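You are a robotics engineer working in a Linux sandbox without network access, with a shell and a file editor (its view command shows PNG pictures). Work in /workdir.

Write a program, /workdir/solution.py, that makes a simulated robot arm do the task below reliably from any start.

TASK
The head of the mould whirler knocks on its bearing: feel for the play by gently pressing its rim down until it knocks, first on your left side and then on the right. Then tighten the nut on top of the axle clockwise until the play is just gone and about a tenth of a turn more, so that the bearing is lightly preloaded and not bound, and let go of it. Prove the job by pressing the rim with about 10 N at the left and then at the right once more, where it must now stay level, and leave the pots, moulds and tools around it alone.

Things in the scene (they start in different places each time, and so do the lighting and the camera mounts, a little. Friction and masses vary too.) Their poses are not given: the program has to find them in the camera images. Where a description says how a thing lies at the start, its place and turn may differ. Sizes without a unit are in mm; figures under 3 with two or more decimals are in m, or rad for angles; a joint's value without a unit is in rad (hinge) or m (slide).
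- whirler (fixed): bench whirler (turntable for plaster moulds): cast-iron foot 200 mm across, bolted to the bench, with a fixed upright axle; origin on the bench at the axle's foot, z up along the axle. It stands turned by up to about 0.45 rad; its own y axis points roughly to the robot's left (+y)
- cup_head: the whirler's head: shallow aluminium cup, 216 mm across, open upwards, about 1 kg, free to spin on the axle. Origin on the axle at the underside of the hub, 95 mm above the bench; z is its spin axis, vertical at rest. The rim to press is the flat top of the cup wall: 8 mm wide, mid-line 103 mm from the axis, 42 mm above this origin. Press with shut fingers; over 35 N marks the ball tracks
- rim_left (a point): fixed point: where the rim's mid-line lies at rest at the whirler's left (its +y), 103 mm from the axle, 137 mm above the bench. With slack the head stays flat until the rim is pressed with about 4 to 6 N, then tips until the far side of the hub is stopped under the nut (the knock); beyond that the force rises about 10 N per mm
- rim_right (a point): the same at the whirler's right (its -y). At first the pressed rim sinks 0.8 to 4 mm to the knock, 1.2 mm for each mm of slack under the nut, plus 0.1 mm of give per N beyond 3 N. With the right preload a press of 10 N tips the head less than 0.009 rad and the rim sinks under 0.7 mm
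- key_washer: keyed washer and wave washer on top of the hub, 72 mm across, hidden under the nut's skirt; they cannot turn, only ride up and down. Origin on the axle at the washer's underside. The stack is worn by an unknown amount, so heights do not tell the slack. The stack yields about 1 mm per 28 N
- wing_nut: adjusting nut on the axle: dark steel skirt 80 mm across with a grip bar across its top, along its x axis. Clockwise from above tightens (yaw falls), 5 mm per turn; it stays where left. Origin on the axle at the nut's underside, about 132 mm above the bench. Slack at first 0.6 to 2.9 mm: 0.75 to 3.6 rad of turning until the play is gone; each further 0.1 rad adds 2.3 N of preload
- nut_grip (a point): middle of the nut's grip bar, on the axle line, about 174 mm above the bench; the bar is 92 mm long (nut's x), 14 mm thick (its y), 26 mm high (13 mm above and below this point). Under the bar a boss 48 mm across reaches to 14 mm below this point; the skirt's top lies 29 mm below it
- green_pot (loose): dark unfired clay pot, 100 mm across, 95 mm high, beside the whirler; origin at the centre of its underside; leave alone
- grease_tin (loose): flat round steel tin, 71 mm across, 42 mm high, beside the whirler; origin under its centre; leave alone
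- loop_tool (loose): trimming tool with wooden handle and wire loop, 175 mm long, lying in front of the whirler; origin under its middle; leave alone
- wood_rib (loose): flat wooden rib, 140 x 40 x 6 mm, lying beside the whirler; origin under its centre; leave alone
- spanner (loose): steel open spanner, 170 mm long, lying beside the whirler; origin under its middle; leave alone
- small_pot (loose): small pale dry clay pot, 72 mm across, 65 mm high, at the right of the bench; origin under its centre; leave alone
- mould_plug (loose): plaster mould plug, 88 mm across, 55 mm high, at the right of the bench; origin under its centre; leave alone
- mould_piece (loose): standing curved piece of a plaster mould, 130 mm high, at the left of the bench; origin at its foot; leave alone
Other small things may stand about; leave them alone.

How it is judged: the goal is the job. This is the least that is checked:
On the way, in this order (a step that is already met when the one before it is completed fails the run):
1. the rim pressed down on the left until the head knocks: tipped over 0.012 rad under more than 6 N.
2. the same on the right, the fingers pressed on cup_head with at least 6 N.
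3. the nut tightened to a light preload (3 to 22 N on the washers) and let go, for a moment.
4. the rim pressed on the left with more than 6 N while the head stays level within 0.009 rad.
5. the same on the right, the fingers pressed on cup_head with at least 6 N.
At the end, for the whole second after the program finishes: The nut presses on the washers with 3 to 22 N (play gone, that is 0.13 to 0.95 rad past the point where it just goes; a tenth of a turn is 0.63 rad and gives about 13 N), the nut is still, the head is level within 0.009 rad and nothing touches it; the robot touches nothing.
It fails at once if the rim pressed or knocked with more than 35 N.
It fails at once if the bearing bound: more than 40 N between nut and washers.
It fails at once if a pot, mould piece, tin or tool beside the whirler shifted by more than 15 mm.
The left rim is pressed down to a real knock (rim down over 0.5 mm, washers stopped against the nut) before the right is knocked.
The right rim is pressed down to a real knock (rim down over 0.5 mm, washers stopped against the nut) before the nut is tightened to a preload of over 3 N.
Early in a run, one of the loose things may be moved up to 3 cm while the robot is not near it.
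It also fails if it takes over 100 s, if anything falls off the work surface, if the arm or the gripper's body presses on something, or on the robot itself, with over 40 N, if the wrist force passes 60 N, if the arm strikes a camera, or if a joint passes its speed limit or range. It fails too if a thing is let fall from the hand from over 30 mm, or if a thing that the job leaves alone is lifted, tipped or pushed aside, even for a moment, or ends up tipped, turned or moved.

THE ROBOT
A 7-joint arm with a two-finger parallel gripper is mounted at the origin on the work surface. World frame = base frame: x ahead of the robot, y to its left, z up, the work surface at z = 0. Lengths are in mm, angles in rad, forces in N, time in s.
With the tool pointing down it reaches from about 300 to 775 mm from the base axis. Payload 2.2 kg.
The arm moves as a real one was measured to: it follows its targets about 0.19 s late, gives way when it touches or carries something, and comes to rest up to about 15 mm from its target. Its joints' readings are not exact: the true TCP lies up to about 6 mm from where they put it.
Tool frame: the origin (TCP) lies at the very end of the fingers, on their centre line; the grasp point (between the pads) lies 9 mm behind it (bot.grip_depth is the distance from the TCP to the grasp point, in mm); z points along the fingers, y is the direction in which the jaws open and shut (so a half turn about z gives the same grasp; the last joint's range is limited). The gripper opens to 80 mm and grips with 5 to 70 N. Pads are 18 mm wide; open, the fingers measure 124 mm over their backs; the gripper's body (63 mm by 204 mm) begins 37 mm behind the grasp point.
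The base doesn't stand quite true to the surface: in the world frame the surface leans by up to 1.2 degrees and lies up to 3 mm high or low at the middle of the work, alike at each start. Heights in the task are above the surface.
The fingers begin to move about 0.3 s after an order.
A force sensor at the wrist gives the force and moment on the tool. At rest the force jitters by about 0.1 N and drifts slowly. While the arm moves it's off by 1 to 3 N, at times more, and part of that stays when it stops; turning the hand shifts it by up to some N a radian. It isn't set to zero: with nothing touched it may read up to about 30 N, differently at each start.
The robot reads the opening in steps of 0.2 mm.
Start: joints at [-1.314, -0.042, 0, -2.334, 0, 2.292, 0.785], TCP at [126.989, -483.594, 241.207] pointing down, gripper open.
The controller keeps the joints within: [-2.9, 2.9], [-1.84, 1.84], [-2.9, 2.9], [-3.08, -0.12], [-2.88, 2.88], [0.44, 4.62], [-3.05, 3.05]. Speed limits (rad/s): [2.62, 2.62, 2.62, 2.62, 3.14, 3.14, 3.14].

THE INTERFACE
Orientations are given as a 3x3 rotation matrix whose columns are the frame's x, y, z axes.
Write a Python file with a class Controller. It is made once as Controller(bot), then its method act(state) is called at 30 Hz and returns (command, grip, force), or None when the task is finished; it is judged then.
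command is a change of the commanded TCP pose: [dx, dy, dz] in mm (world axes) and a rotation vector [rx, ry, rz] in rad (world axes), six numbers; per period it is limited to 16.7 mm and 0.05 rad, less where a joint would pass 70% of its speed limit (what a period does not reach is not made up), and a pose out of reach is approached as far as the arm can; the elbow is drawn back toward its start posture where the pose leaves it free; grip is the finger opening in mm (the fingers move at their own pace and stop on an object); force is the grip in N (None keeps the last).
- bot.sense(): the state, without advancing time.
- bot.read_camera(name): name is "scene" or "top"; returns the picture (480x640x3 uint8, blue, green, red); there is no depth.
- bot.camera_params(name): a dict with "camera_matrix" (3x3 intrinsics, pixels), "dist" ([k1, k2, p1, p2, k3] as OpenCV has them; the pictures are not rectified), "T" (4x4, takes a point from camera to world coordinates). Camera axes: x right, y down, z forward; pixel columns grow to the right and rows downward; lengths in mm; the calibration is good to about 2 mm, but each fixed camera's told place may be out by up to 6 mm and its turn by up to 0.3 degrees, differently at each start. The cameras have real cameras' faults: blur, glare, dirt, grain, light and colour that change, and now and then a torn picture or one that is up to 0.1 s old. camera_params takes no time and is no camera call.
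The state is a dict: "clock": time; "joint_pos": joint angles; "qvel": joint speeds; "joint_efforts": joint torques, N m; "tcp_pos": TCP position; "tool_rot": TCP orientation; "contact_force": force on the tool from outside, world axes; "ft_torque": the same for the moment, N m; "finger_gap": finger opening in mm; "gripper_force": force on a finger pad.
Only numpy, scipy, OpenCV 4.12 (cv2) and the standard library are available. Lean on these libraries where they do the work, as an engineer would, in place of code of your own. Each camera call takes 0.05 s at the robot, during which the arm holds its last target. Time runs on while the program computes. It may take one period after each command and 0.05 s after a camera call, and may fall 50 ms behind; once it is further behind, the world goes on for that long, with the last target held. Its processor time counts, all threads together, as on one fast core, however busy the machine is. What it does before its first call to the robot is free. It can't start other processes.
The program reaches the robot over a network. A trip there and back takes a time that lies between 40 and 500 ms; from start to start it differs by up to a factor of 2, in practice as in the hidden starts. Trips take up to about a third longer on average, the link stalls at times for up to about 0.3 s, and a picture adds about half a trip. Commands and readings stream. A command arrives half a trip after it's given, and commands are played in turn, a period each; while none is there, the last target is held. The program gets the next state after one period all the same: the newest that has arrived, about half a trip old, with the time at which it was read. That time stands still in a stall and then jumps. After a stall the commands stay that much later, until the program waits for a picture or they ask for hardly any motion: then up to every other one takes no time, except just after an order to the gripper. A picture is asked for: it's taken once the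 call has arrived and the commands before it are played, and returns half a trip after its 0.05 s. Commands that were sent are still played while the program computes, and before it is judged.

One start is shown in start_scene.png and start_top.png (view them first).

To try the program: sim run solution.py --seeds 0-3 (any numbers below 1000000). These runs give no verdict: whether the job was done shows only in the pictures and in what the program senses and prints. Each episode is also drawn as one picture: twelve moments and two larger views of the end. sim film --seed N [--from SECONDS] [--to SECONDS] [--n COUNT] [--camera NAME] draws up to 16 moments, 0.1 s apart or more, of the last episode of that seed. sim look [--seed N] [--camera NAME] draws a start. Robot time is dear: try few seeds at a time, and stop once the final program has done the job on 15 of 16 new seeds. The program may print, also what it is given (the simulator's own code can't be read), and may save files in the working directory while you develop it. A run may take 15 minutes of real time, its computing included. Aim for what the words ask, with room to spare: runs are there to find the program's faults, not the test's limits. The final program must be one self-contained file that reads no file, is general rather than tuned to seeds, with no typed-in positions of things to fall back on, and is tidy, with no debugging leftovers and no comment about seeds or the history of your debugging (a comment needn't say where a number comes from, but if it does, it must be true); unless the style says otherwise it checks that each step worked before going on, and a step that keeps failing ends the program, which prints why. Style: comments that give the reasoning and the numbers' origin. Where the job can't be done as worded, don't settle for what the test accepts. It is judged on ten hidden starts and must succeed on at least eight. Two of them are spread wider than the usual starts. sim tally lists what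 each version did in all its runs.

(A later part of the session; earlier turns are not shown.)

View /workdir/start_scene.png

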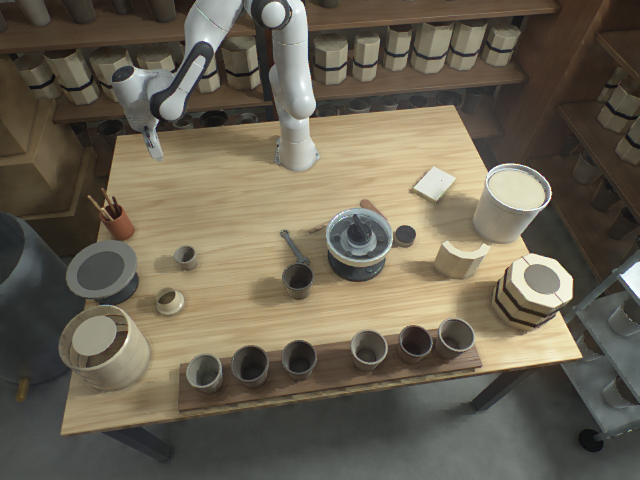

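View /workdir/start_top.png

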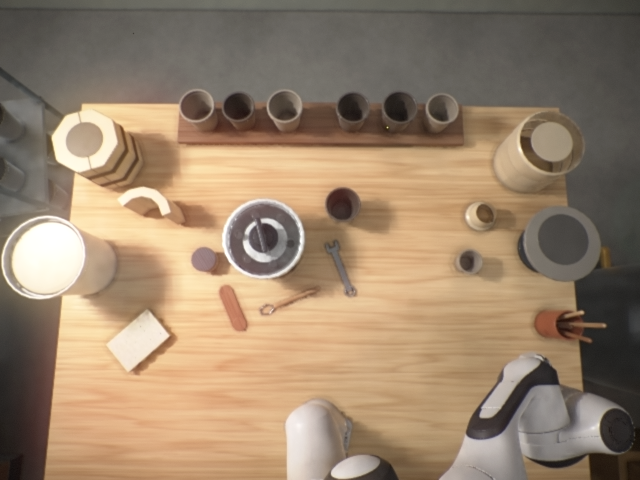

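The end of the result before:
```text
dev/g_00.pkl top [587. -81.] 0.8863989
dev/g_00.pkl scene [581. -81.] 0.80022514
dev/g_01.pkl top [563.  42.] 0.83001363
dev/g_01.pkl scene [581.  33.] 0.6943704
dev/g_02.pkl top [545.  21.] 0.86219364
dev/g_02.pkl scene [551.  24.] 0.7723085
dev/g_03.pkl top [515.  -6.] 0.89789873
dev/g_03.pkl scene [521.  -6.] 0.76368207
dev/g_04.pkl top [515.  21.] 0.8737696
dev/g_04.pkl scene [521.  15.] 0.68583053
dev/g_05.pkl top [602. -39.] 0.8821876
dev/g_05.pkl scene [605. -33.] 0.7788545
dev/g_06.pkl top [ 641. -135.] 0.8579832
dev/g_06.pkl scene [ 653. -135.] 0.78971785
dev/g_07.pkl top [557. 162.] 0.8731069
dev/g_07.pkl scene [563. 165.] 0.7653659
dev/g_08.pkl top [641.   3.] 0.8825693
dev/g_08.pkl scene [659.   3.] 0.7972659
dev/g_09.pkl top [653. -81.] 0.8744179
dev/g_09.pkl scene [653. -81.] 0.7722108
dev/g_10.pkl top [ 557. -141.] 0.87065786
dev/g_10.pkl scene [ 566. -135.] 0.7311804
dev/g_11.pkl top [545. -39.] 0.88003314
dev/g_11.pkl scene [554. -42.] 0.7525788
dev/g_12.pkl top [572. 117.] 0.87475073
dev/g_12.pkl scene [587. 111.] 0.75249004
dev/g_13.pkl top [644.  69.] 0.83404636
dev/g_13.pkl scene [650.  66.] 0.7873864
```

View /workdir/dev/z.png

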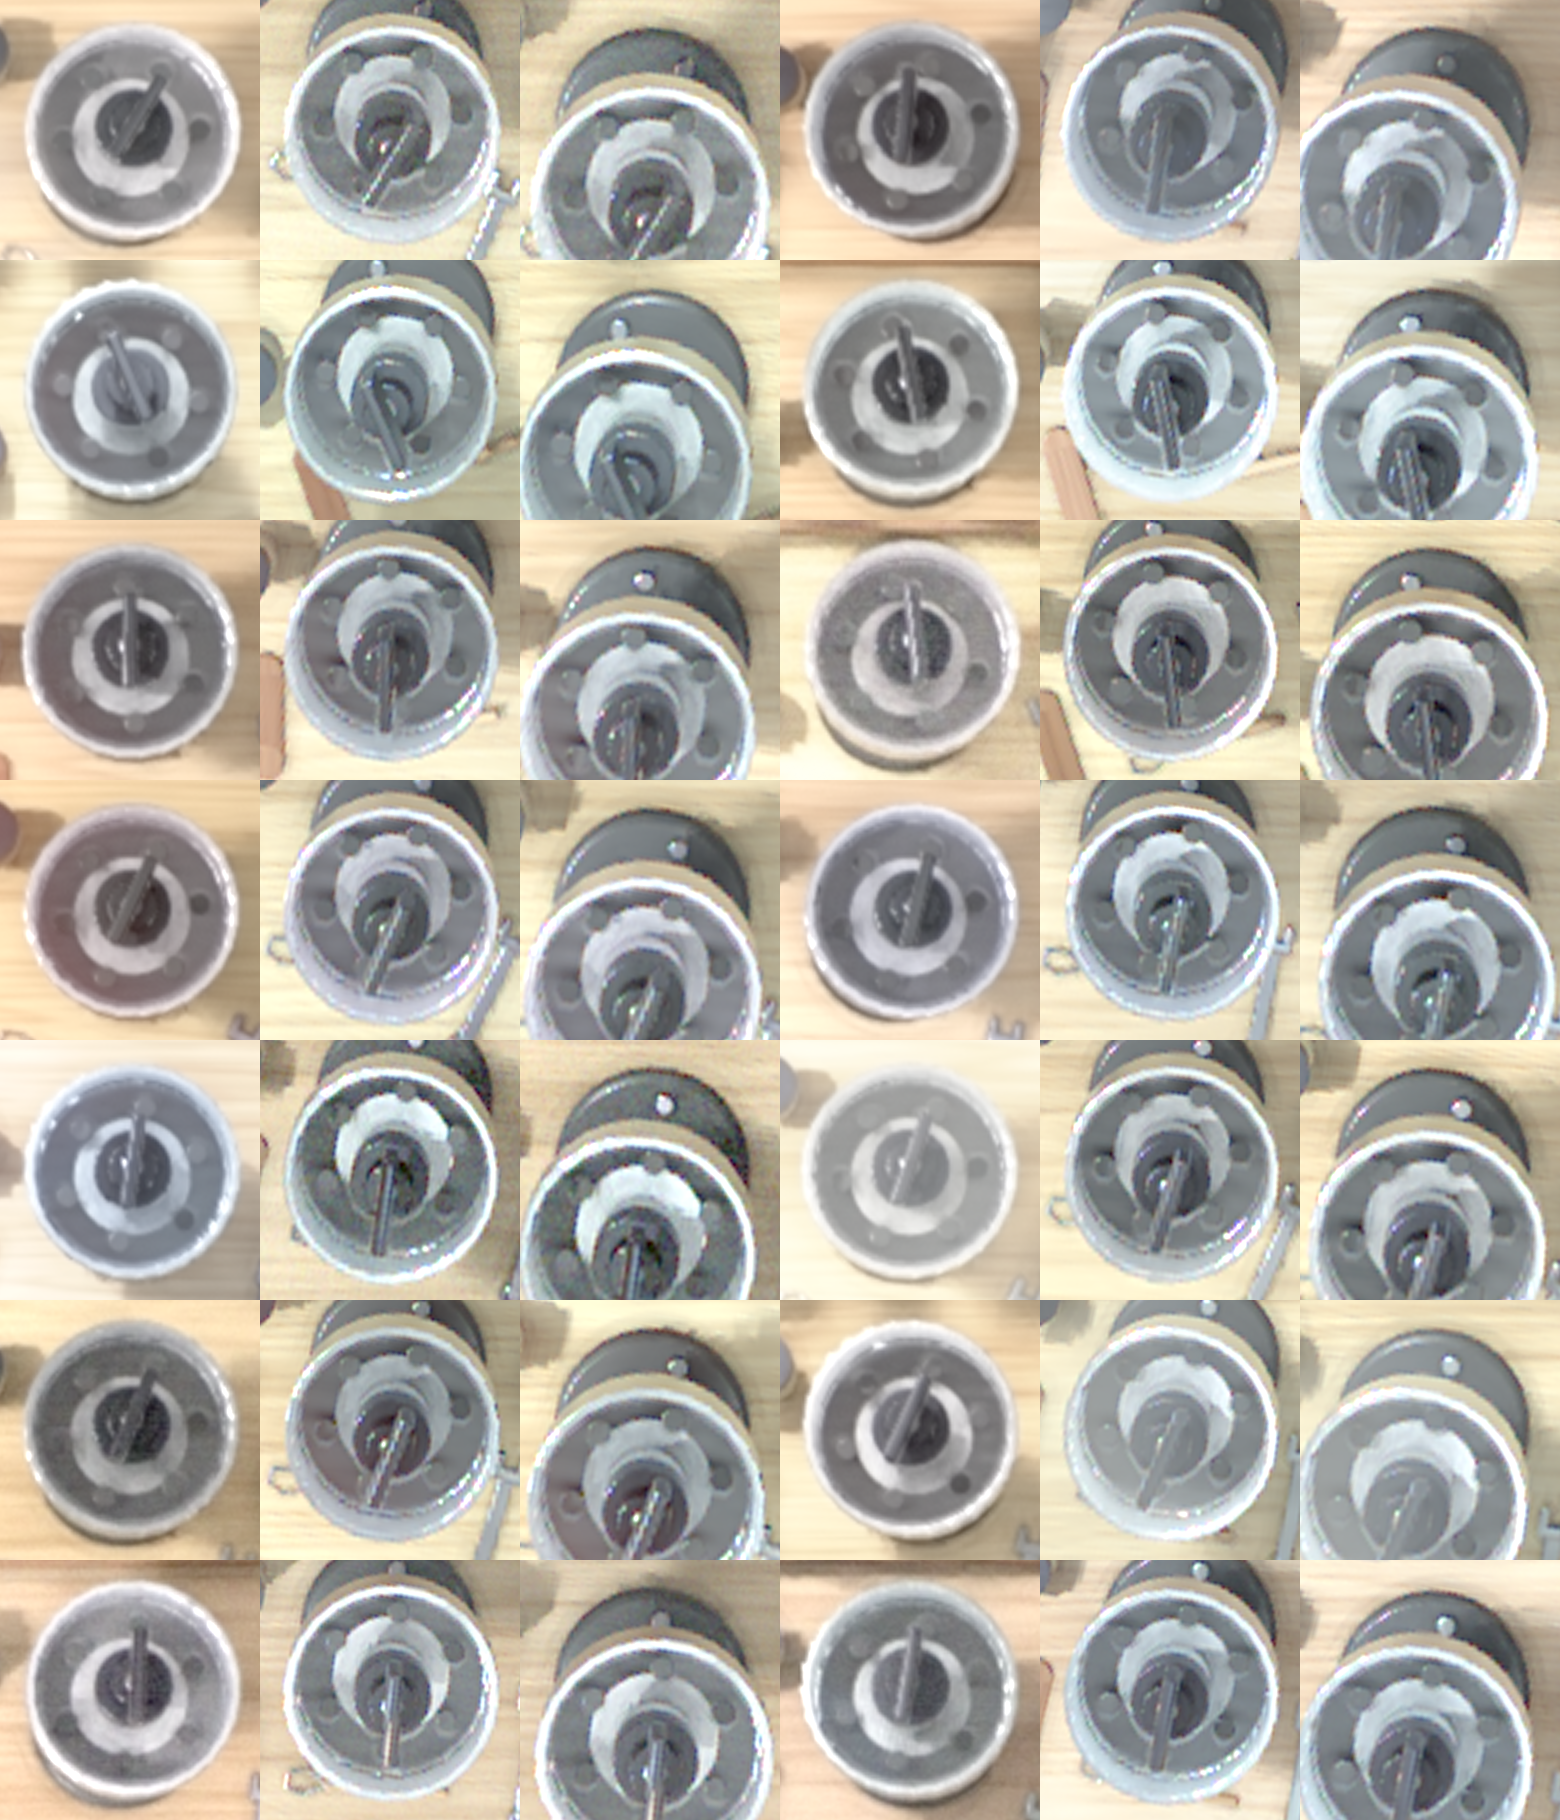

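```bash
cd /workdir; cat > dev/vis.py <<'E'
import cv2
import numpy as np
from scipy import ndimage, optimize
from scipy.spatial.transform import Rotation
RIM_Z=137.; RIM_R=103.; BAR_Z=174.
def unit(a):
    return np.stack([np.cos(a), np.sin(a)], -1)

class View:
    """One camera's picture, looked up by world position."""

    def __init__(self, pictures, params):
        # The median of several frames removes torn frames and part of the grain.
        self.grey = np.median([p.mean(axis=2, dtype=np.float32) for p in pictures], axis=0)
        self.params = params

    def sample(self, xy, z):
        """Brightness at a grid of points xy (rows, columns, 2) on the level plane z."""
        to_camera = np.linalg.inv(self.params["T"])
        k1, k2, p1, p2, k3 = self.params["dist"]
        ray = xy @ to_camera[:3, :2].T + (to_camera[:3, 2] * z + to_camera[:3, 3])
        x, y = ray[..., 0] / ray[..., 2], ray[..., 1] / ray[..., 2]
        r2 = x * x + y * y
        radial = 1 + r2 * (k1 + r2 * (k2 + r2 * k3))
        k = self.params["camera_matrix"]
        u = k[0, 0] * (x * radial + 2 * p1 * x * y + p2 * (r2 + 2 * x * x)) + k[0, 2]
        v = k[1, 1] * (y * radial + 2 * p2 * x * y + p1 * (r2 + 2 * y * y)) + k[1, 2]
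        return cv2.remap(self.grey, u.astype(np.float32), v.astype(np.float32), cv2.INTER_LINEAR)

    def find_head(self):
        step = 3.0
        xs, ys = np.arange(190, 900, step), np.arange(-520, 520, step)
        plan = self.sample(np.stack(np.meshgrid(xs, ys, indexing="ij"), -1), RIM_Z)
        half = 36
        r = np.hypot(*np.mgrid[-half:half + 1, -half:half + 1]) * step
        template = np.interp(r, [36, 44, 56, 64, 88, 99], [0, .6, .6, .25, .25, 1]).astype(np.float32)
        match = cv2.matchTemplate(plan, template, cv2.TM_CCOEFF_NORMED, mask=(r < 107).astype(np.float32))
        match[~(np.abs(match) <= 1)] = 0
        i, j = np.unravel_index(match.argmax(), match.shape)
        return np.array([xs[i + half], ys[j + half]]), match[i, j]

    def fit_rim(self, centre):
        rays = unit(np.linspace(0, 2*np.pi, 90, endpoint=False))
        radii = np.arange(85, 122, .5)
        for _ in range(2):
            polar = self.sample(centre + rays[:, None] * radii[:, None], RIM_Z)
            ridge = -ndimage.gaussian_filter(polar, (1, 6), order=(0, 2), mode=("wrap", "nearest"))
            pts = centre + rays * radii[10+ridge[:,10:-10].argmax(axis=1)][:, None]
            fit = optimize.least_squares(lambda c: np.linalg.norm(pts - c, axis=1) - RIM_R, centre, loss="cauchy", f_scale=1.5)
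            centre = fit.x
        return centre, np.mean(np.abs(fit.fun) < 3)

    def bar_score(self, centre, angles):
        along, across = np.arange(-42, 43, 2.), np.arange(-14, 15, 1.)
        out=[]
        for a in angles:
            strip = self.sample(centre + along[:, None, None] * unit(a) + across[:, None] * unit(a + np.pi / 2), BAR_Z+8)
            e = np.diff(np.log(strip+10), axis=1)
            out.append(np.sum(np.median(e,axis=0)**2))
        out=np.array(out)
        return out/out.mean()

    def bolt_score(self, centre, angles):
        radii=np.arange(60,96,1.)
        polar=np.log(10+self.sample(centre+unit(angles)[:,None]*radii[:,None],22))
        return polar
E
cat > dev/t1.py <<'E'
import sys;sys.path.insert(0,'dev')
from vis import *
import pickle,glob,time
A=np.arange(-90,90,1.)*np.pi/180;T=[]
for f in sorted(glob.glob('dev/g_*.pkl')):
    d=pickle.load(open(f,'rb'));S=[];s='';t=time.process_time();C=[]
    for n in('top','scene'):
        v=View(d[n],d[n+'_p']);c0,q=v.find_head();c,w=v.fit_rim(c0);b=v.bar_score(c,A);S.append(b);C.append(c)
        s+=' | %s q%.2f in%.2f bar %.2f %.1f'%(c.round(1),q,w,A[b.argmax()],b.max())
    b=S[0]+S[1];k=b.argmax();far=np.abs((A-A[k]+np.pi/2)%np.pi-np.pi/2)>.35
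    print(f[-6:-4],s,(C[1]-C[0]).round(1),'%.2f %.1f %.2fs'%(A[k],b[k]/b[far].max(),time.process_time()-t))
    p=v.bolt_score(c,A[k]+np.arange(-60,61)*.0125);T.append(cv2.normalize(p.T,None,0,255,cv2.NORM_MINMAX))
cv2.imwrite('dev/z.png',cv2.resize(np.hstack([np.vstack(T[:7]),np.vstack(T[7:14])]),None,fx=4,fy=4))
E
python3 dev/t1.py
```

View /workdir/dev/z.png

```text
00  | [586.7 -82.7] q0.90 in0.93 bar -0.58 12.6 | [578.2 -82.3] q0.81 in0.83 bar -0.56 12.3 [-8.5  0.4] -0.56 15.4 0.50s
01  | [566.1  42.7] q0.83 in1.00 bar 0.40 8.0 | [576.5  33.6] q0.71 in1.00 bar 0.38 10.1 [10.4 -9.1] 0.38 8.8 0.38s
02  | [544.3  22.3] q0.87 in1.00 bar 0.02 10.7 | [549.   24.7] q0.79 in0.77 bar -0.02 10.5 [4.6 2.4] 0.00 10.8 0.27s
03  | [514.9  -5.9] q0.91 in0.88 bar -0.44 6.9 | [516.4  -5.9] q0.78 in0.83 bar -0.42 10.2 [ 1.6 -0. ] -0.44 6.2 0.27s
04  | [515.   20.5] q0.89 in0.99 bar -0.16 10.7 | [516.1  15.1] q0.70 in1.00 bar -0.16 14.1 [ 1.1 -5.4] -0.16 10.3 0.29s
05  | [604.7 -37.7] q0.89 in0.70 bar -0.38 9.5 | [601.8 -32.7] q0.80 in0.69 bar -0.40 14.4 [-3.   4.9] -0.38 11.7 0.28s
06  | [ 642.7 -136.9] q0.86 in1.00 bar -0.05 7.2 | [ 650.  -135.6] q0.80 in1.00 bar -0.03 14.0 [7.2 1.2] -0.05 10.1 0.29s
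07  | [558.1 162.7] q0.88 in0.96 bar -0.09 6.5 | [560.2 168. ] q0.78 in0.73 bar -0.12 11.4 [2.  5.3] -0.10 6.2 0.28s
08  | [643.5   3.9] q0.89 in0.81 bar 0.21 11.4 | [655.4   4.3] q0.80 in0.87 bar 0.19 14.6 [11.9  0.4] 0.19 20.6 0.28s
09  | [655.5 -82.6] q0.88 in0.79 bar 0.12 10.8 | [649.7 -80.7] q0.78 in0.86 bar 0.10 13.7 [-5.8  1.9] 0.10 25.0 0.28s
10  | [ 556.8 -141.8] q0.88 in1.00 bar -0.24 7.6 | [ 563.9 -136.9] q0.75 in1.00 bar -0.24 10.5 [7.1 4.9] -0.24 11.9 0.28s
11  | [545.8 -37.6] q0.88 in0.92 bar -0.31 8.3 | [551.2 -42.2] q0.77 in0.87 bar -0.33 10.6 [ 5.4 -4.6] -0.31 9.3 0.28s
12  | [575.5 117.5] q0.88 in0.93 bar -0.42 5.8 | [584.6 110.1] q0.77 in0.76 bar -0.42 17.2 [ 9.1 -7.4] -0.42 7.9 0.28s
13  | [646.4  70.8] q0.83 in0.97 bar -0.17 7.0 | [644.3  65.7] q0.81 in0.73 bar -0.19 17.8 [-2.  -5.1] -0.19 15.0 0.29s
[ WARN:0@4.795] global loadsave.cpp:1063 imwrite_ Unsupported depth image for selected encoder is fallbacked to CV_8U.
```

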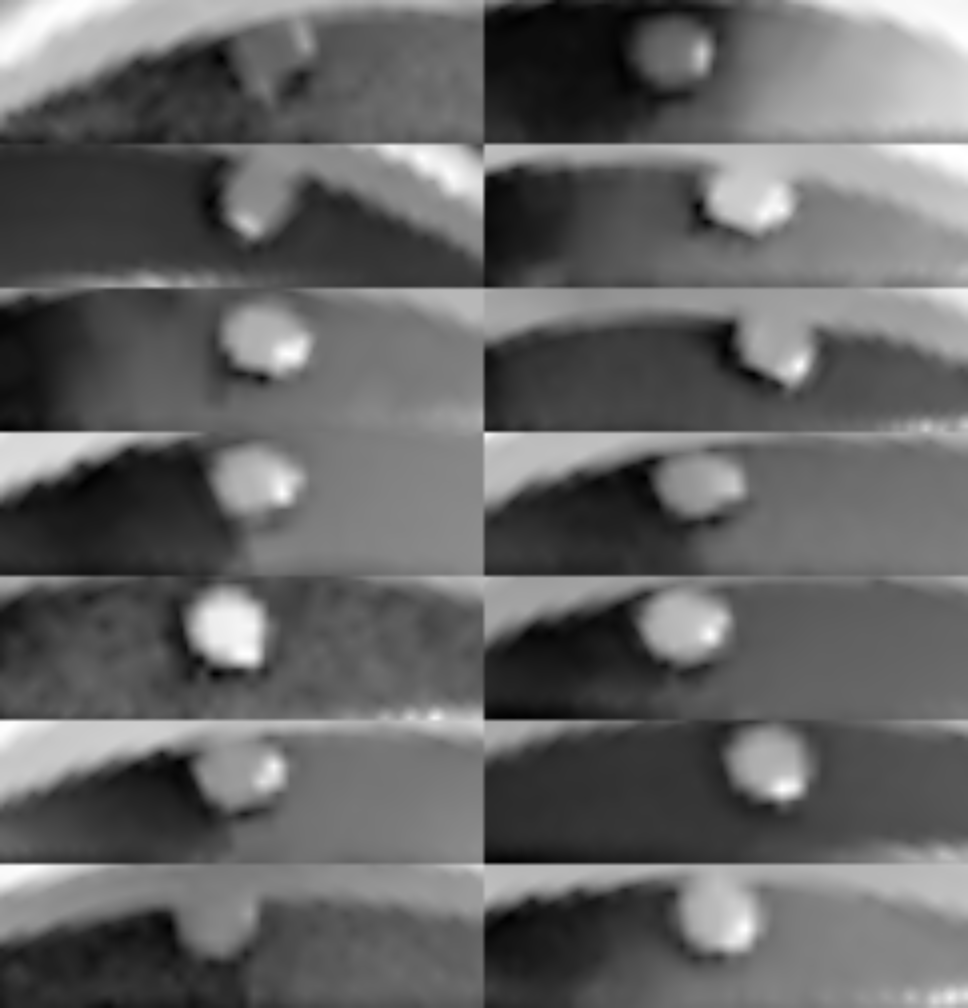

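```bash
cd /workdir; cat dev/vis.py > dev/e1.py; cat >> dev/e1.py <<'E'
import pickle,os
DT=1/30
def down(yaw):
    c,s=np.cos(yaw),np.sin(yaw)
    return np.array([[c,s,0],[s,-c,0],[0,0,-1.]])
class Controller:
    def __init__(s,bot):
        s.bot=bot;s.st=bot.sense();s.log=[];s.tag='';s.grip=0.;s.force=40
        s.p=s.st['tcp_pos'].copy();R=s.st['tool_rot'];s.yaw=np.arctan2(R[1,0],R[0,0]);s.R=R.copy()
        s.name='/workdir/dev/l_%02d.pkl'%len([f for f in os.listdir('/workdir/dev') if f.startswith('l_')])
        s.g=s.job()
    def act(s,st):
        s.st=st
        try: next(s.g)
        except StopIteration:
            pickle.dump(s.log,open(s.name,'wb'));return None
        if not hasattr(s,'sent'): s.sent=s.p0
        d=s.p-s.sent;s.sent=s.p.copy();R=down(s.yaw);r=Rotation.from_matrix(R@s.R.T).as_rotvec();s.R=R
        s.log.append(dict(st,tag=s.tag,p=s.p.copy(),yaw=s.yaw))
        if len(s.log)%150==0: pickle.dump(s.log,open(s.name,'wb'))
        return np.r_[d,r],s.grip,s.force
    def move(s,p,yaw,T):
        p0,y0=s.p.copy(),s.yaw;n=int(T*30)
        for i in range(1,n+1):
            u=(1-np.cos(np.pi*i/n))/2;s.p=p0+(p-p0)*u;s.yaw=y0+(yaw-y0)*u;yield
    def wait(s,T):
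        for i in range(int(T*30)): yield
    def servo(s,p,T):
        for i in range(int(T*30)):
            s.p=s.p+(p-s.st['tcp_pos'])*DT*1.5;yield
    def mean(s,n=10): return np.mean([l['contact_force'] for l in s.log[-n:]],0)
    def press(s,xy,yaw,tag,v):
        s.tag='mv';yield from s.move(np.r_[xy,215],yaw,2)
        yield from s.move(np.r_[xy,152],yaw,1);yield from s.wait(.4)
        s.tag='servo';yield from s.servo(np.r_[xy,152],1.5);yield from s.wait(.5)
        f0=s.mean();s.tag=tag
        while s.st['contact_force'][2]-f0[2]<15 and s.st['tcp_pos'][2]>120:
            s.p=s.p+[0,0,-v*DT];yield
        yield from s.wait(.7)
        while s.st['tcp_pos'][2]<147:
            s.p=s.p+[0,0,v*DT];yield
        s.tag='mv';yield from s.move(np.r_[s.p[:2],215],yaw,1)
    def job(s):
        s.p0=s.p.copy();A=np.arange(-90,90,1.)*np.pi/180;C=[];S=0
        for n in('top','scene'):
            v=View([s.bot.read_camera(n) for _ in range(3)],s.bot.camera_params(n));c=v.fit_rim(v.find_head()[0])[0];C.append(c);S=S+v.bar_score(c,A)
        c=.6*C[0]+.4*C[1];a=A[S.argmax()];print(C,a)
        L=unit(a+np.pi/2)*103
        yield from s.move(np.r_[450,-300,280],a-np.pi/2,2)
        yield from s.move(np.r_[c+L,230],a-np.pi/2,2)
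        yield from s.press(c+L,a-np.pi/2,'L',5)
        yield from s.press(c-L,a-np.pi/2,'R',5)
        s.grip=50;yield from s.move(np.r_[c,215],a+np.pi/2*0,2)
        yield from s.wait(.4);yield from s.servo(np.r_[c,205],1)
        yield from s.move(s.p+[0,0,-35],a,1);yield from s.wait(.3);yield from s.servo(np.r_[c,169],1.5);yield from s.wait(.5)
        s.tag='grip';s.grip=0;s.force=20;yield from s.wait(2)
        s.tag='turn'
        for i in range(int(2.2/.3*30)):
            s.yaw-=.3*DT;yield
        yield from s.wait(1);s.tag='rel';s.grip=50;yield from s.wait(1.5)
        yield from s.move(s.p+[0,0,50],s.yaw,1)
        s.grip=0
        yield from s.press(c+L,a-np.pi/2,'L2',5)
E
sim run dev/e1.py --seeds 0; python3 -c "import matplotlib; print(matplotlib.__version__)"
```

```text
seed 0: stopped at 100.01 s: out of time (100.01 s, 0.36 s of it while the program computed)
  peaks (forces smoothed over 0.04 s; joint_speed as a share of its limit): {'wrist_N': 18.19, 'joint_speed': 0.39}
  printed:
    [array([586.68052428, -82.62689026]), array([578.04631736, -82.47522117])] -0.5759586531581288
seed 0 drawn, picture: /workdir/pics/film_15_0.png
1 run
Traceback (most recent call last):
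  File "<string>", line 1, in <module>
    import matplotlib; print(matplotlib.__version__)
    ^^^^^^^^^^^^^^^^^
ModuleNotFoundError: No module named 'matplotlib'
```

View /workdir/pics/film_15_0.png

```bash
cd /workdir; cat > dev/pl.py <<'E'
import numpy as np,cv2,pickle
COL=[(0,0,220),(0,150,0),(220,0,0),(0,140,220),(150,0,150),(120,120,0),(0,0,0)]
def panel(series,title,w=800,h=330,dots=False):
    im=np.full((h,w,3),255,np.uint8)
    X=np.concatenate([s[0] for s in series]);Y=np.concatenate([s[1] for s in series])
    x0,x1,y0,y1=X.min(),X.max()+1e-9,Y.min(),Y.max()+1e-9
    fx=lambda x:55+(x-x0)/(x1-x0)*(w-65);fy=lambda y:h-22-(y-y0)/(y1-y0)*(h-42)
    def ticks(a,b):
        s=10**np.floor(np.log10((b-a)/5));s*=min([1,2,5,10],key=lambda k:abs((b-a)/(s*k)-9));return np.arange(np.ceil(a/s),np.floor(b/s)+1)*s
    for t in ticks(x0,x1): cv2.line(im,(int(fx(t)),18),(int(fx(t)),h-20),(225,)*3);cv2.putText(im,'%g'%t,(int(fx(t))-10,h-5),0,.4,(0,0,0))
    for t in ticks(y0,y1): cv2.line(im,(55,int(fy(t))),(w,int(fy(t))),(225,)*3);cv2.putText(im,'%g'%t,(2,int(fy(t))+4),0,.4,(0,0,0))
    for k,s in enumerate(series):
        P=np.c_[fx(s[0]),fy(s[1])].astype(np.int32);cv2.polylines(im,[P],False,COL[k%7],1,cv2.LINE_AA)
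        if dots:
            for p in P: cv2.circle(im,tuple(map(int,p)),2,COL[k%7],-1)
    cv2.putText(im,title,(60,13),0,.5,(0,0,0));return im
def save(ps,cols=2,f='/workdir/dev/z.png'):
    while len(ps)%cols: ps.append(ps[0]*0+255)
    cv2.imwrite(f,np.vstack([np.hstack(ps[i:i+cols]) for i in range(0,len(ps),cols)]))
def load(f):
    L=pickle.load(open(f,'rb'));return {k:np.array([l[k] for l in L]) for k in L[0]}
E
cat > dev/p1.py <<'E'
from pl import *
import sys
d=load(sys.argv[1]);t=d['clock'];F=d['contact_force']-d['contact_force'][0];M=d['ft_torque']-d['ft_torque'][0];P=d['tcp_pos'];tag=d['tag']
for i in np.flatnonzero(tag[1:]!=tag[:-1]): print(tag[i+1],t[i+1].round(2),P[i].round(1),d['p'][i].round(1),d['finger_gap'][i])
ps=[panel([(t,F[:,i]) for i in range(3)],'F'),panel([(t,M[:,i]) for i in range(3)],'M'),panel([(t,(P-d['p'])[:,i].clip(-25,25)) for i in range(3)],'pos-cmd')]
for g in('L','R','L2'):
    m=tag==g
    if m.any(): ps+=[panel([(P[m,2],F[m,2])],g+' Fz vs z',dots=True)]
m=tag=='turn'
if m.any():
    y=np.unwrap(np.arctan2(d['tool_rot'][m,1,0],d['tool_rot'][m,0,0]))
    ps+=[panel([(y[0]-y,M[m,2])],'Mz vs turn'),panel([(y[0]-y,F[m,i]) for i in range(3)],'F vs turn')]
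save(ps)
E
python3 dev/p1.py dev/l_00.pkl
```

View /workdir/dev/z.png

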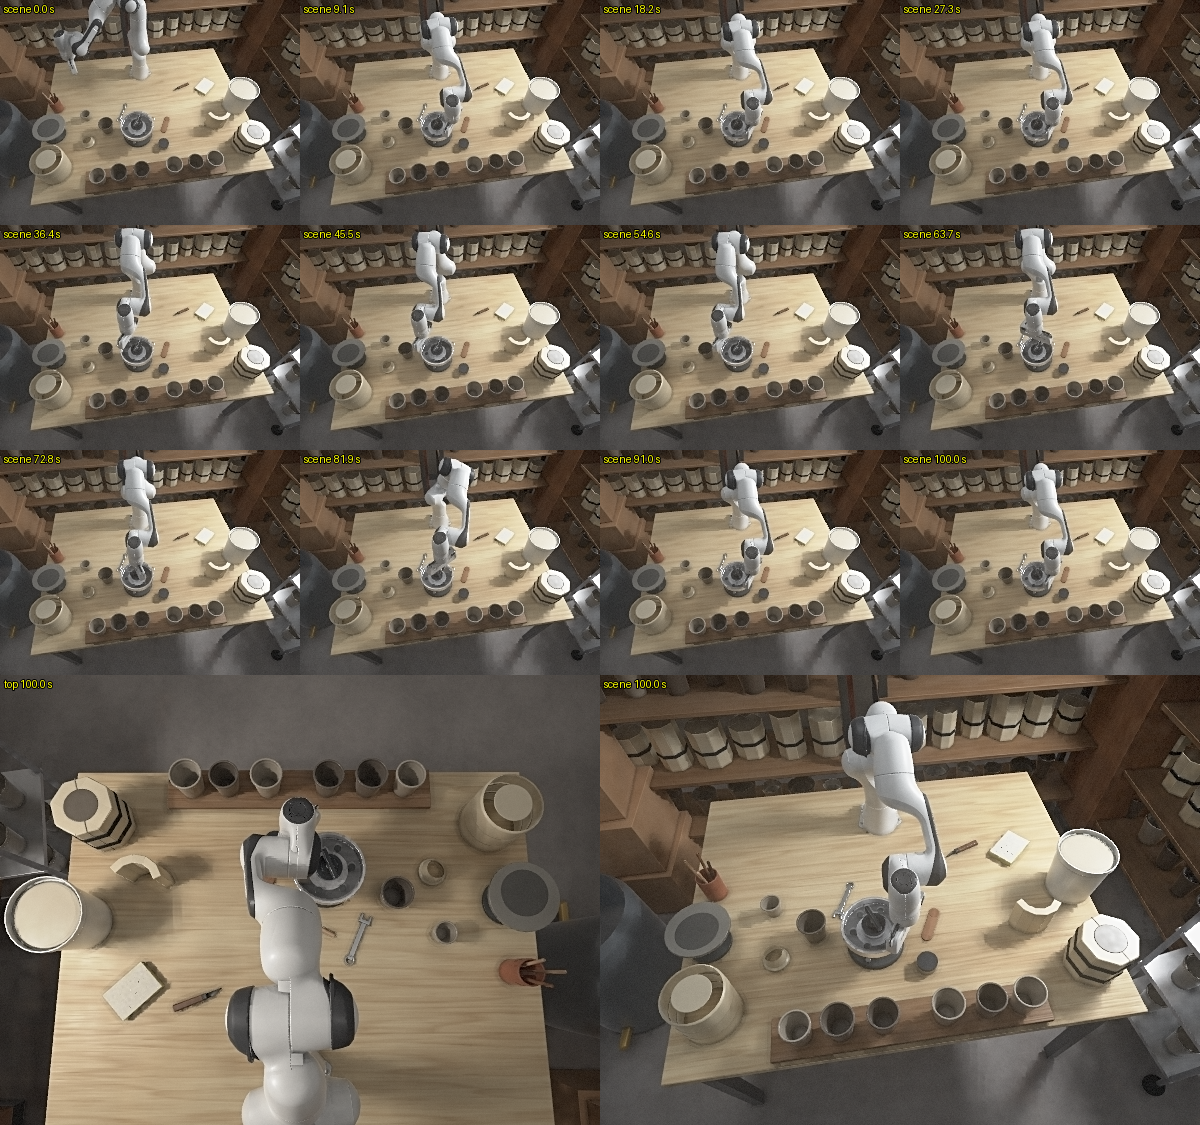

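```text
mv 5.54 [615.5 -14.  232.8] [639.3   3.8 230. ] 0.422
servo 8.95 [634.9   1.8 150.6] [639.3   3.8 152. ] 0.422
L 10.93 [638.8   3.8 153.7] [647.4   5.8 154. ] 0.422
mv 33.52 [647.3   3.9 147. ] [647.4   5.8 158.7] 0.422
servo 37.92 [ 522.6 -168.9  156.5] [ 527.1 -168.9  152. ] 0.422
R 39.92 [ 527.3 -168.4  153.8] [ 535.3 -170.2  153.9] 0.422
mv 60.28 [ 535.2 -170.3  146.8] [ 535.3 -170.2  157.6] 0.422
grip 67.97 [583.4 -82.8 168.7] [589.  -81.7 167.8] 50.007000000000005
turn 69.97 [582.2 -86.  168.2] [589.  -81.7 167.8] 13.926
rel 78.31 [593.3 -87.9 168.6] [589.  -81.7 167.8] 13.926
mv 80.8 [587.6 -86.4 196.8] [589.  -81.7 217.8] 50.007000000000005
servo 84.22 [635.    4.  149.6] [639.3   3.8 152. ] 0.422
L2 86.14 [640.4   3.9 152.3] [642.8   4.4 159.8] 0.422
```

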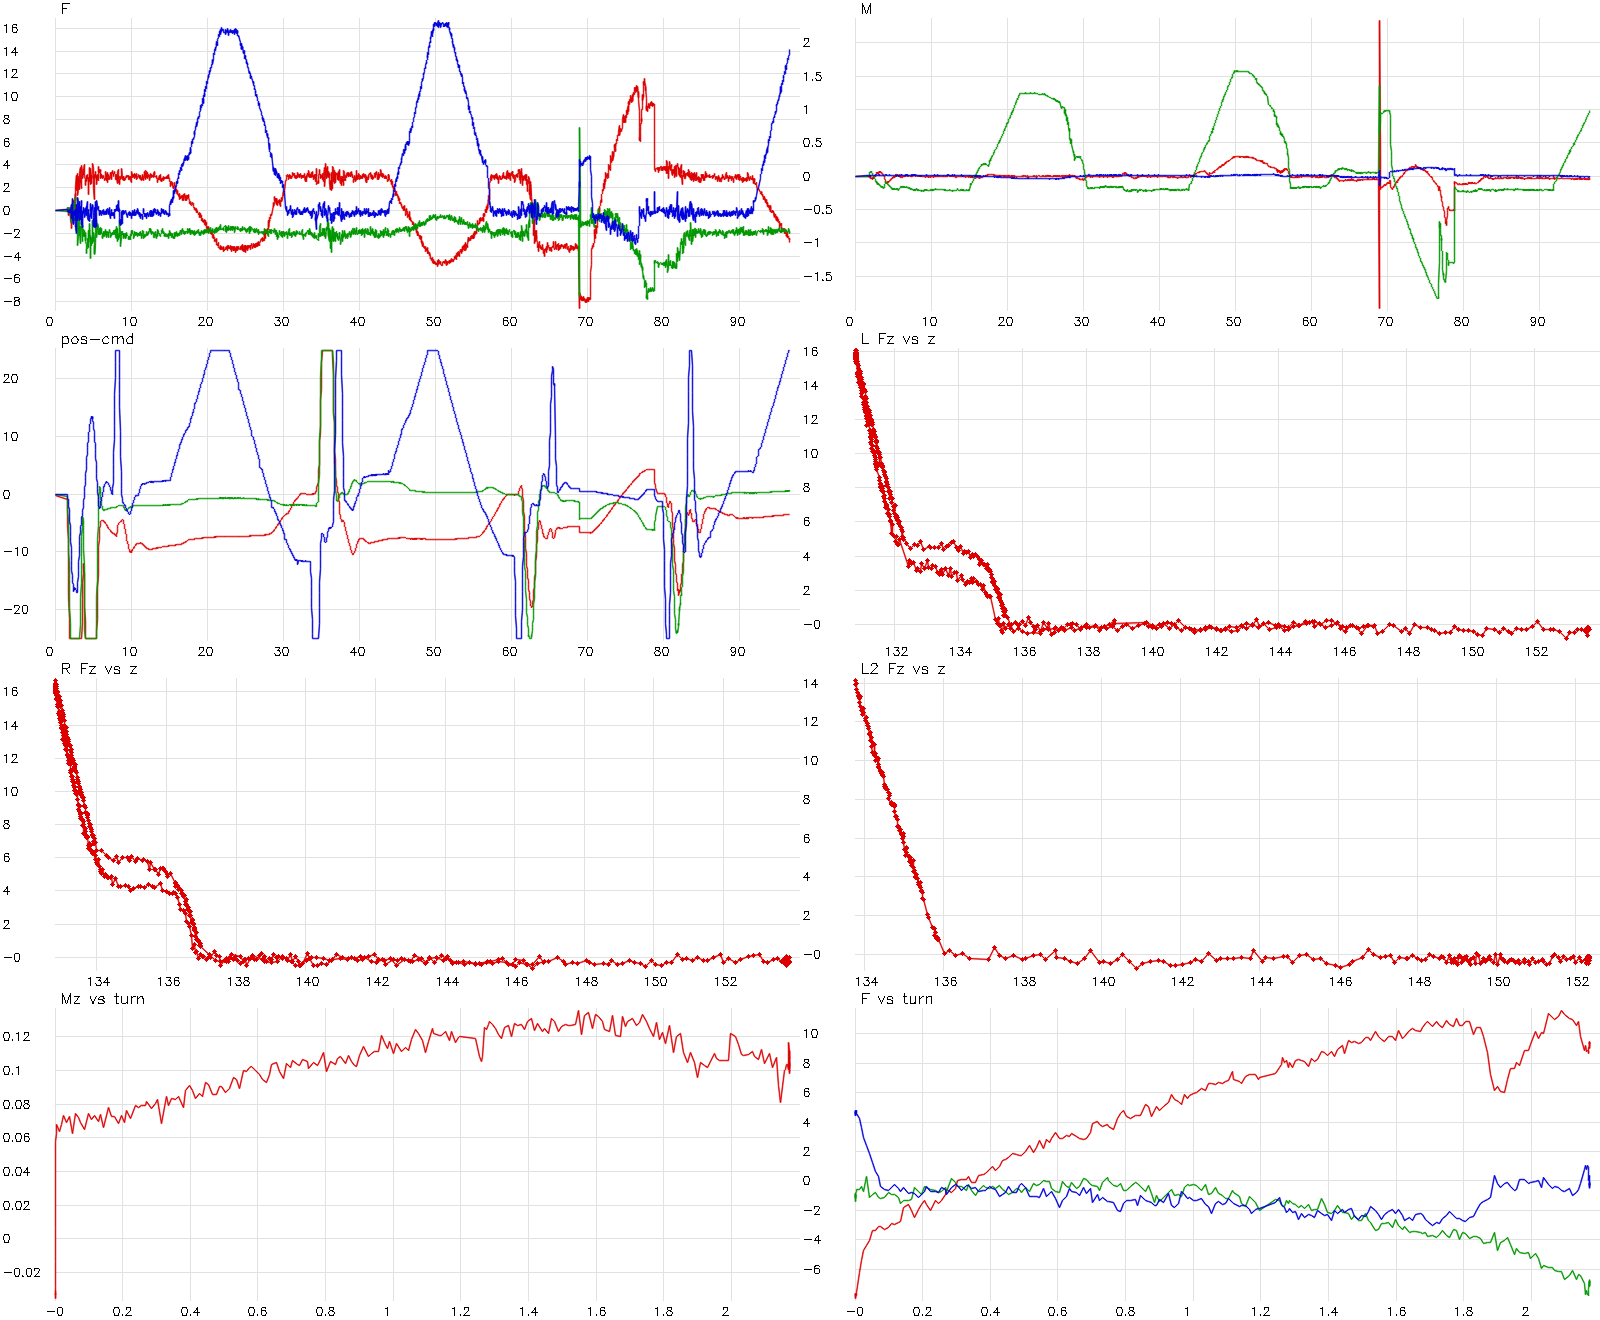

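```bash
cd /workdir; cat > dev/t2.py <<'E'
import sys;sys.path.insert(0,'dev')
from vis import *
import pickle,glob
A=np.arange(-90,90,1.)*np.pi/180
for f in sorted(glob.glob('dev/g_*.pkl')):
    d=pickle.load(open(f,'rb'));n='scene'
    v=View(d[n],d[n+'_p']);c,w=v.fit_rim(v.find_head()[0]);b=A[v.bar_score(c,A).argmax()]
    ang=np.arange(-75,76)*.0125;rad=np.arange(66,90,1.)
    p=np.log(10+v.sample(c+unit(ang)[:,None]*rad[:,None],22))
    blob=-ndimage.gaussian_filter(p,(6,2),order=(2,0),mode='nearest')[:,5:16].mean(1)
    ok=np.abs(ang)<.7;blob=blob*ok;k=blob.argmax();far=np.abs(ang-ang[k])>.2
    print(f,'bar %.2f bolt %.2f ratio %.1f'%(b,ang[k],blob[k]/blob[far].max()))
E
python3 dev/t2.py
cat > dev/p2.py <<'E'
from pl import *
d=load('dev/l_00.pkl');t=d['clock'];dt=np.diff(t);print(np.unique(dt.round(3),return_counts=True))
from scipy.spatial.transform import Rotation as Ro
for g in('L','R','L2'):
    m=np.flatnonzero(d['tag']==g)
    for i in m[::30][:14]: print(g,d['tcp_pos'][i].round(2),(d['contact_force'][i]-d['contact_force'][m[0]]).round(1),(d['ft_torque'][i]-d['ft_torque'][m[0]]).round(3),d['tool_rot'][i][:2,2].round(4))
E
python3 dev/p2.py
```

```text
dev/g_00.pkl bar -0.56 bolt -0.50 ratio 7.9
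dev/g_01.pkl bar 0.38 bolt 0.43 ratio 15.8
dev/g_02.pkl bar -0.02 bolt 0.12 ratio 4.6
dev/g_03.pkl bar -0.42 bolt -0.40 ratio 25.7
dev/g_04.pkl bar -0.16 bolt -0.19 ratio 10.0
dev/g_05.pkl bar -0.40 bolt -0.41 ratio 27.2
dev/g_06.pkl bar -0.03 bolt -0.14 ratio 20.3
dev/g_07.pkl bar -0.12 bolt -0.24 ratio 4.4
dev/g_08.pkl bar 0.19 bolt 0.29 ratio 5.0
dev/g_09.pkl bar 0.10 bolt 0.29 ratio 11.1
dev/g_10.pkl bar -0.24 bolt -0.34 ratio 30.8
dev/g_11.pkl bar -0.33 bolt -0.44 ratio 29.2
dev/g_12.pkl bar -0.42 bolt -0.25 ratio 26.4
dev/g_13.pkl bar -0.19 bolt -0.18 ratio 20.9
(array([0.   , 0.008, 0.017, 0.025, 0.033, 0.042, 0.05 , 0.058, 0.067,
       0.075, 0.083, 0.092, 0.108, 0.117, 0.133, 0.142, 0.158, 0.183,
       0.192, 0.2  , 0.233, 0.25 , 0.267, 0.275, 1.592]), array([  93,   10,  143,  545, 1364,  512,  151,    5,    2,    1,    1,
          2,    1,    1,    1,    1,    2,    2,    1,    3,    2,    1,
          2,    2,    1]))
L [638.85   3.81 153.75] [0. 0. 0.] [0. 0. 0.] [-0.0172 -0.0087]
L [638.13   3.85 150.75] [ 0.4 -0.  -0. ] [-0.003 -0.022  0.   ] [-0.0218 -0.0086]
L [637.85   3.87 145.94] [-0.2 -0.   0.1] [-0.011 -0.022 -0.001] [-0.0249 -0.0084]
L [638.12   3.91 141.09] [-0.5  0.2  0.1] [-0.005 -0.007  0.003] [-0.0249 -0.0081]
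L [638.38   3.95 136.17] [-0.2 -0.  -0.2] [-0.01  -0.018  0.001] [-0.0248 -0.0079]
L [638.53   3.99 135.16] [-1.3  0.3  2.5] [-0.023  0.239 -0.014] [-0.0243 -0.0078]
L [638.9    4.24 134.15] [-2.2  0.1  4.5] [-0.014  0.379 -0.005] [-0.0229 -0.0077]
L [639.51   4.94 132.18] [-2.5  0.4  6. ] [ 0.02   0.477 -0.015] [-0.0205 -0.007 ]
L [639.67   5.   131.74] [-3.4  0.3  8.6] [ 0.008  0.71  -0.023] [-0.0198 -0.0069]
L [639.8    5.03 131.38] [-4.7  0.2 11.6] [-0.001  0.981 -0.031] [-0.0193 -0.0069]
L [639.9    5.09 131.02] [-5.5  0.2 14.1] [ 0.002  1.24  -0.042] [-0.0189 -0.0067]
L [639.96   5.14 130.79] [-6.4  0.5 16.1] [-0.01   1.439 -0.04 ] [-0.0187 -0.0066]
L [639.95   5.15 130.77] [-6.4  0.6 16. ] [-0.008  1.434 -0.047] [-0.0187 -0.0066]
L [639.96   5.13 130.79] [-6.3  0.6 16. ] [-0.005  1.435 -0.04 ] [-0.0187 -0.0066]
R [ 527.41 -168.41  153.87] [0. 0. 0.] [0. 0. 0.] [-0.019  -0.0061]
R [ 527.11 -168.12  151.7 ] [-0.3 -0.   0. ] [-0.012 -0.001 -0.006] [-0.0218 -0.003 ]
R [ 526.98 -167.95  146.96] [-0.2 -0.5 -0.2] [-0.016 -0.017 -0.002] [-0.0242 -0.001 ]
R [ 527.3  -167.98  142.09] [-0.2 -0.4 -0.1] [-0.028 -0.011 -0.006] [-0.0241 -0.0002]
R [ 527.57 -168.01  137.4 ] [-0.1 -0.5 -0.2] [-0.018 -0.016 -0.003] [-0.024   0.0003]
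R [ 527.7  -168.16  136.64] [-1.7  0.   2.9] [ 0.044  0.337 -0.018] [-0.0233  0.0006]
R [ 527.74 -168.59  135.84] [-2.8 -0.1  5.4] [ 0.077  0.602 -0.026] [-0.0228  0.0006]
R [ 527.54 -169.58  133.89] [-4.2  0.2  7.5] [ 0.037  0.853 -0.025] [-0.0227  0.0005]
R [ 527.56 -169.77  133.5 ] [-5.4  0.4 10.3] [ 0.143  1.204 -0.014] [-0.0225  0.0005]
R [ 527.51 -169.89  133.14] [-6.8  0.9 13.3] [ 0.219  1.513 -0.006] [-0.0219  0.0003]
R [ 527.44 -169.96  132.81] [-7.7  1.2 16.2] [2.820e-01 1.767e+00 1.000e-03] [-0.0204 -0.0002]
R [ 527.45 -169.97  132.82] [-7.8  1.3 16.5] [ 0.295  1.77  -0.004] [-0.0203 -0.0002]
R [ 527.46 -169.95  132.85] [-7.8  1.2 15.6] [ 0.277  1.73  -0.002] [-0.0203 -0.0001]
R [ 527.56 -169.95  133.09] [-7.1  0.8 13. ] [0.234 1.585 0.003] [-0.0199 -0.0002]
L2 [640.38   3.92 152.29] [0. 0. 0.] [0. 0. 0.] [-0.017   0.0031]
L2 [639.86   4.09 151.2 ] [-0.2  0.1  0.1] [-0.002  0.001 -0.004] [-0.0202  0.0044]
L2 [639.25   4.37 149.56] [ 0.2 -0.   0.3] [-0.011 -0.017 -0.009] [-0.0238  0.0063]
L2 [639.04   4.6  148.1 ] [-0.1 -0.1  0.1] [-0.013 -0.009 -0.013] [-0.0238  0.0077]
L2 [638.67   4.58 143.54] [-0.1  0.3  0.3] [-0.013 -0.011 -0.005] [-0.0237  0.0077]
L2 [638.69   4.54 138.57] [-0.3 -0.3  0.2] [-0.011 -0.015 -0.007] [-0.0238  0.0075]
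L2 [638.74   4.54 135.71] [-0.6 -0.2  1.8] [-0.004  0.135 -0.007] [-0.0236  0.0075]
L2 [638.87   4.68 135.23] [-1.7  0.2  5.3] [-0.017  0.411 -0.011] [-0.0222  0.0081]
L2 [639.03   4.76 134.76] [-3.  -0.   8.2] [-0.015  0.635 -0.016] [-0.0204  0.0086]
L2 [639.14   4.82 134.26] [-4.   0.1 10.8] [-0.021  0.869 -0.024] [-0.0187  0.009 ]
L2 [639.26   4.93 133.87] [-5.1  0.  13.7] [-0.024  1.095 -0.024] [-0.0172  0.0094]
```

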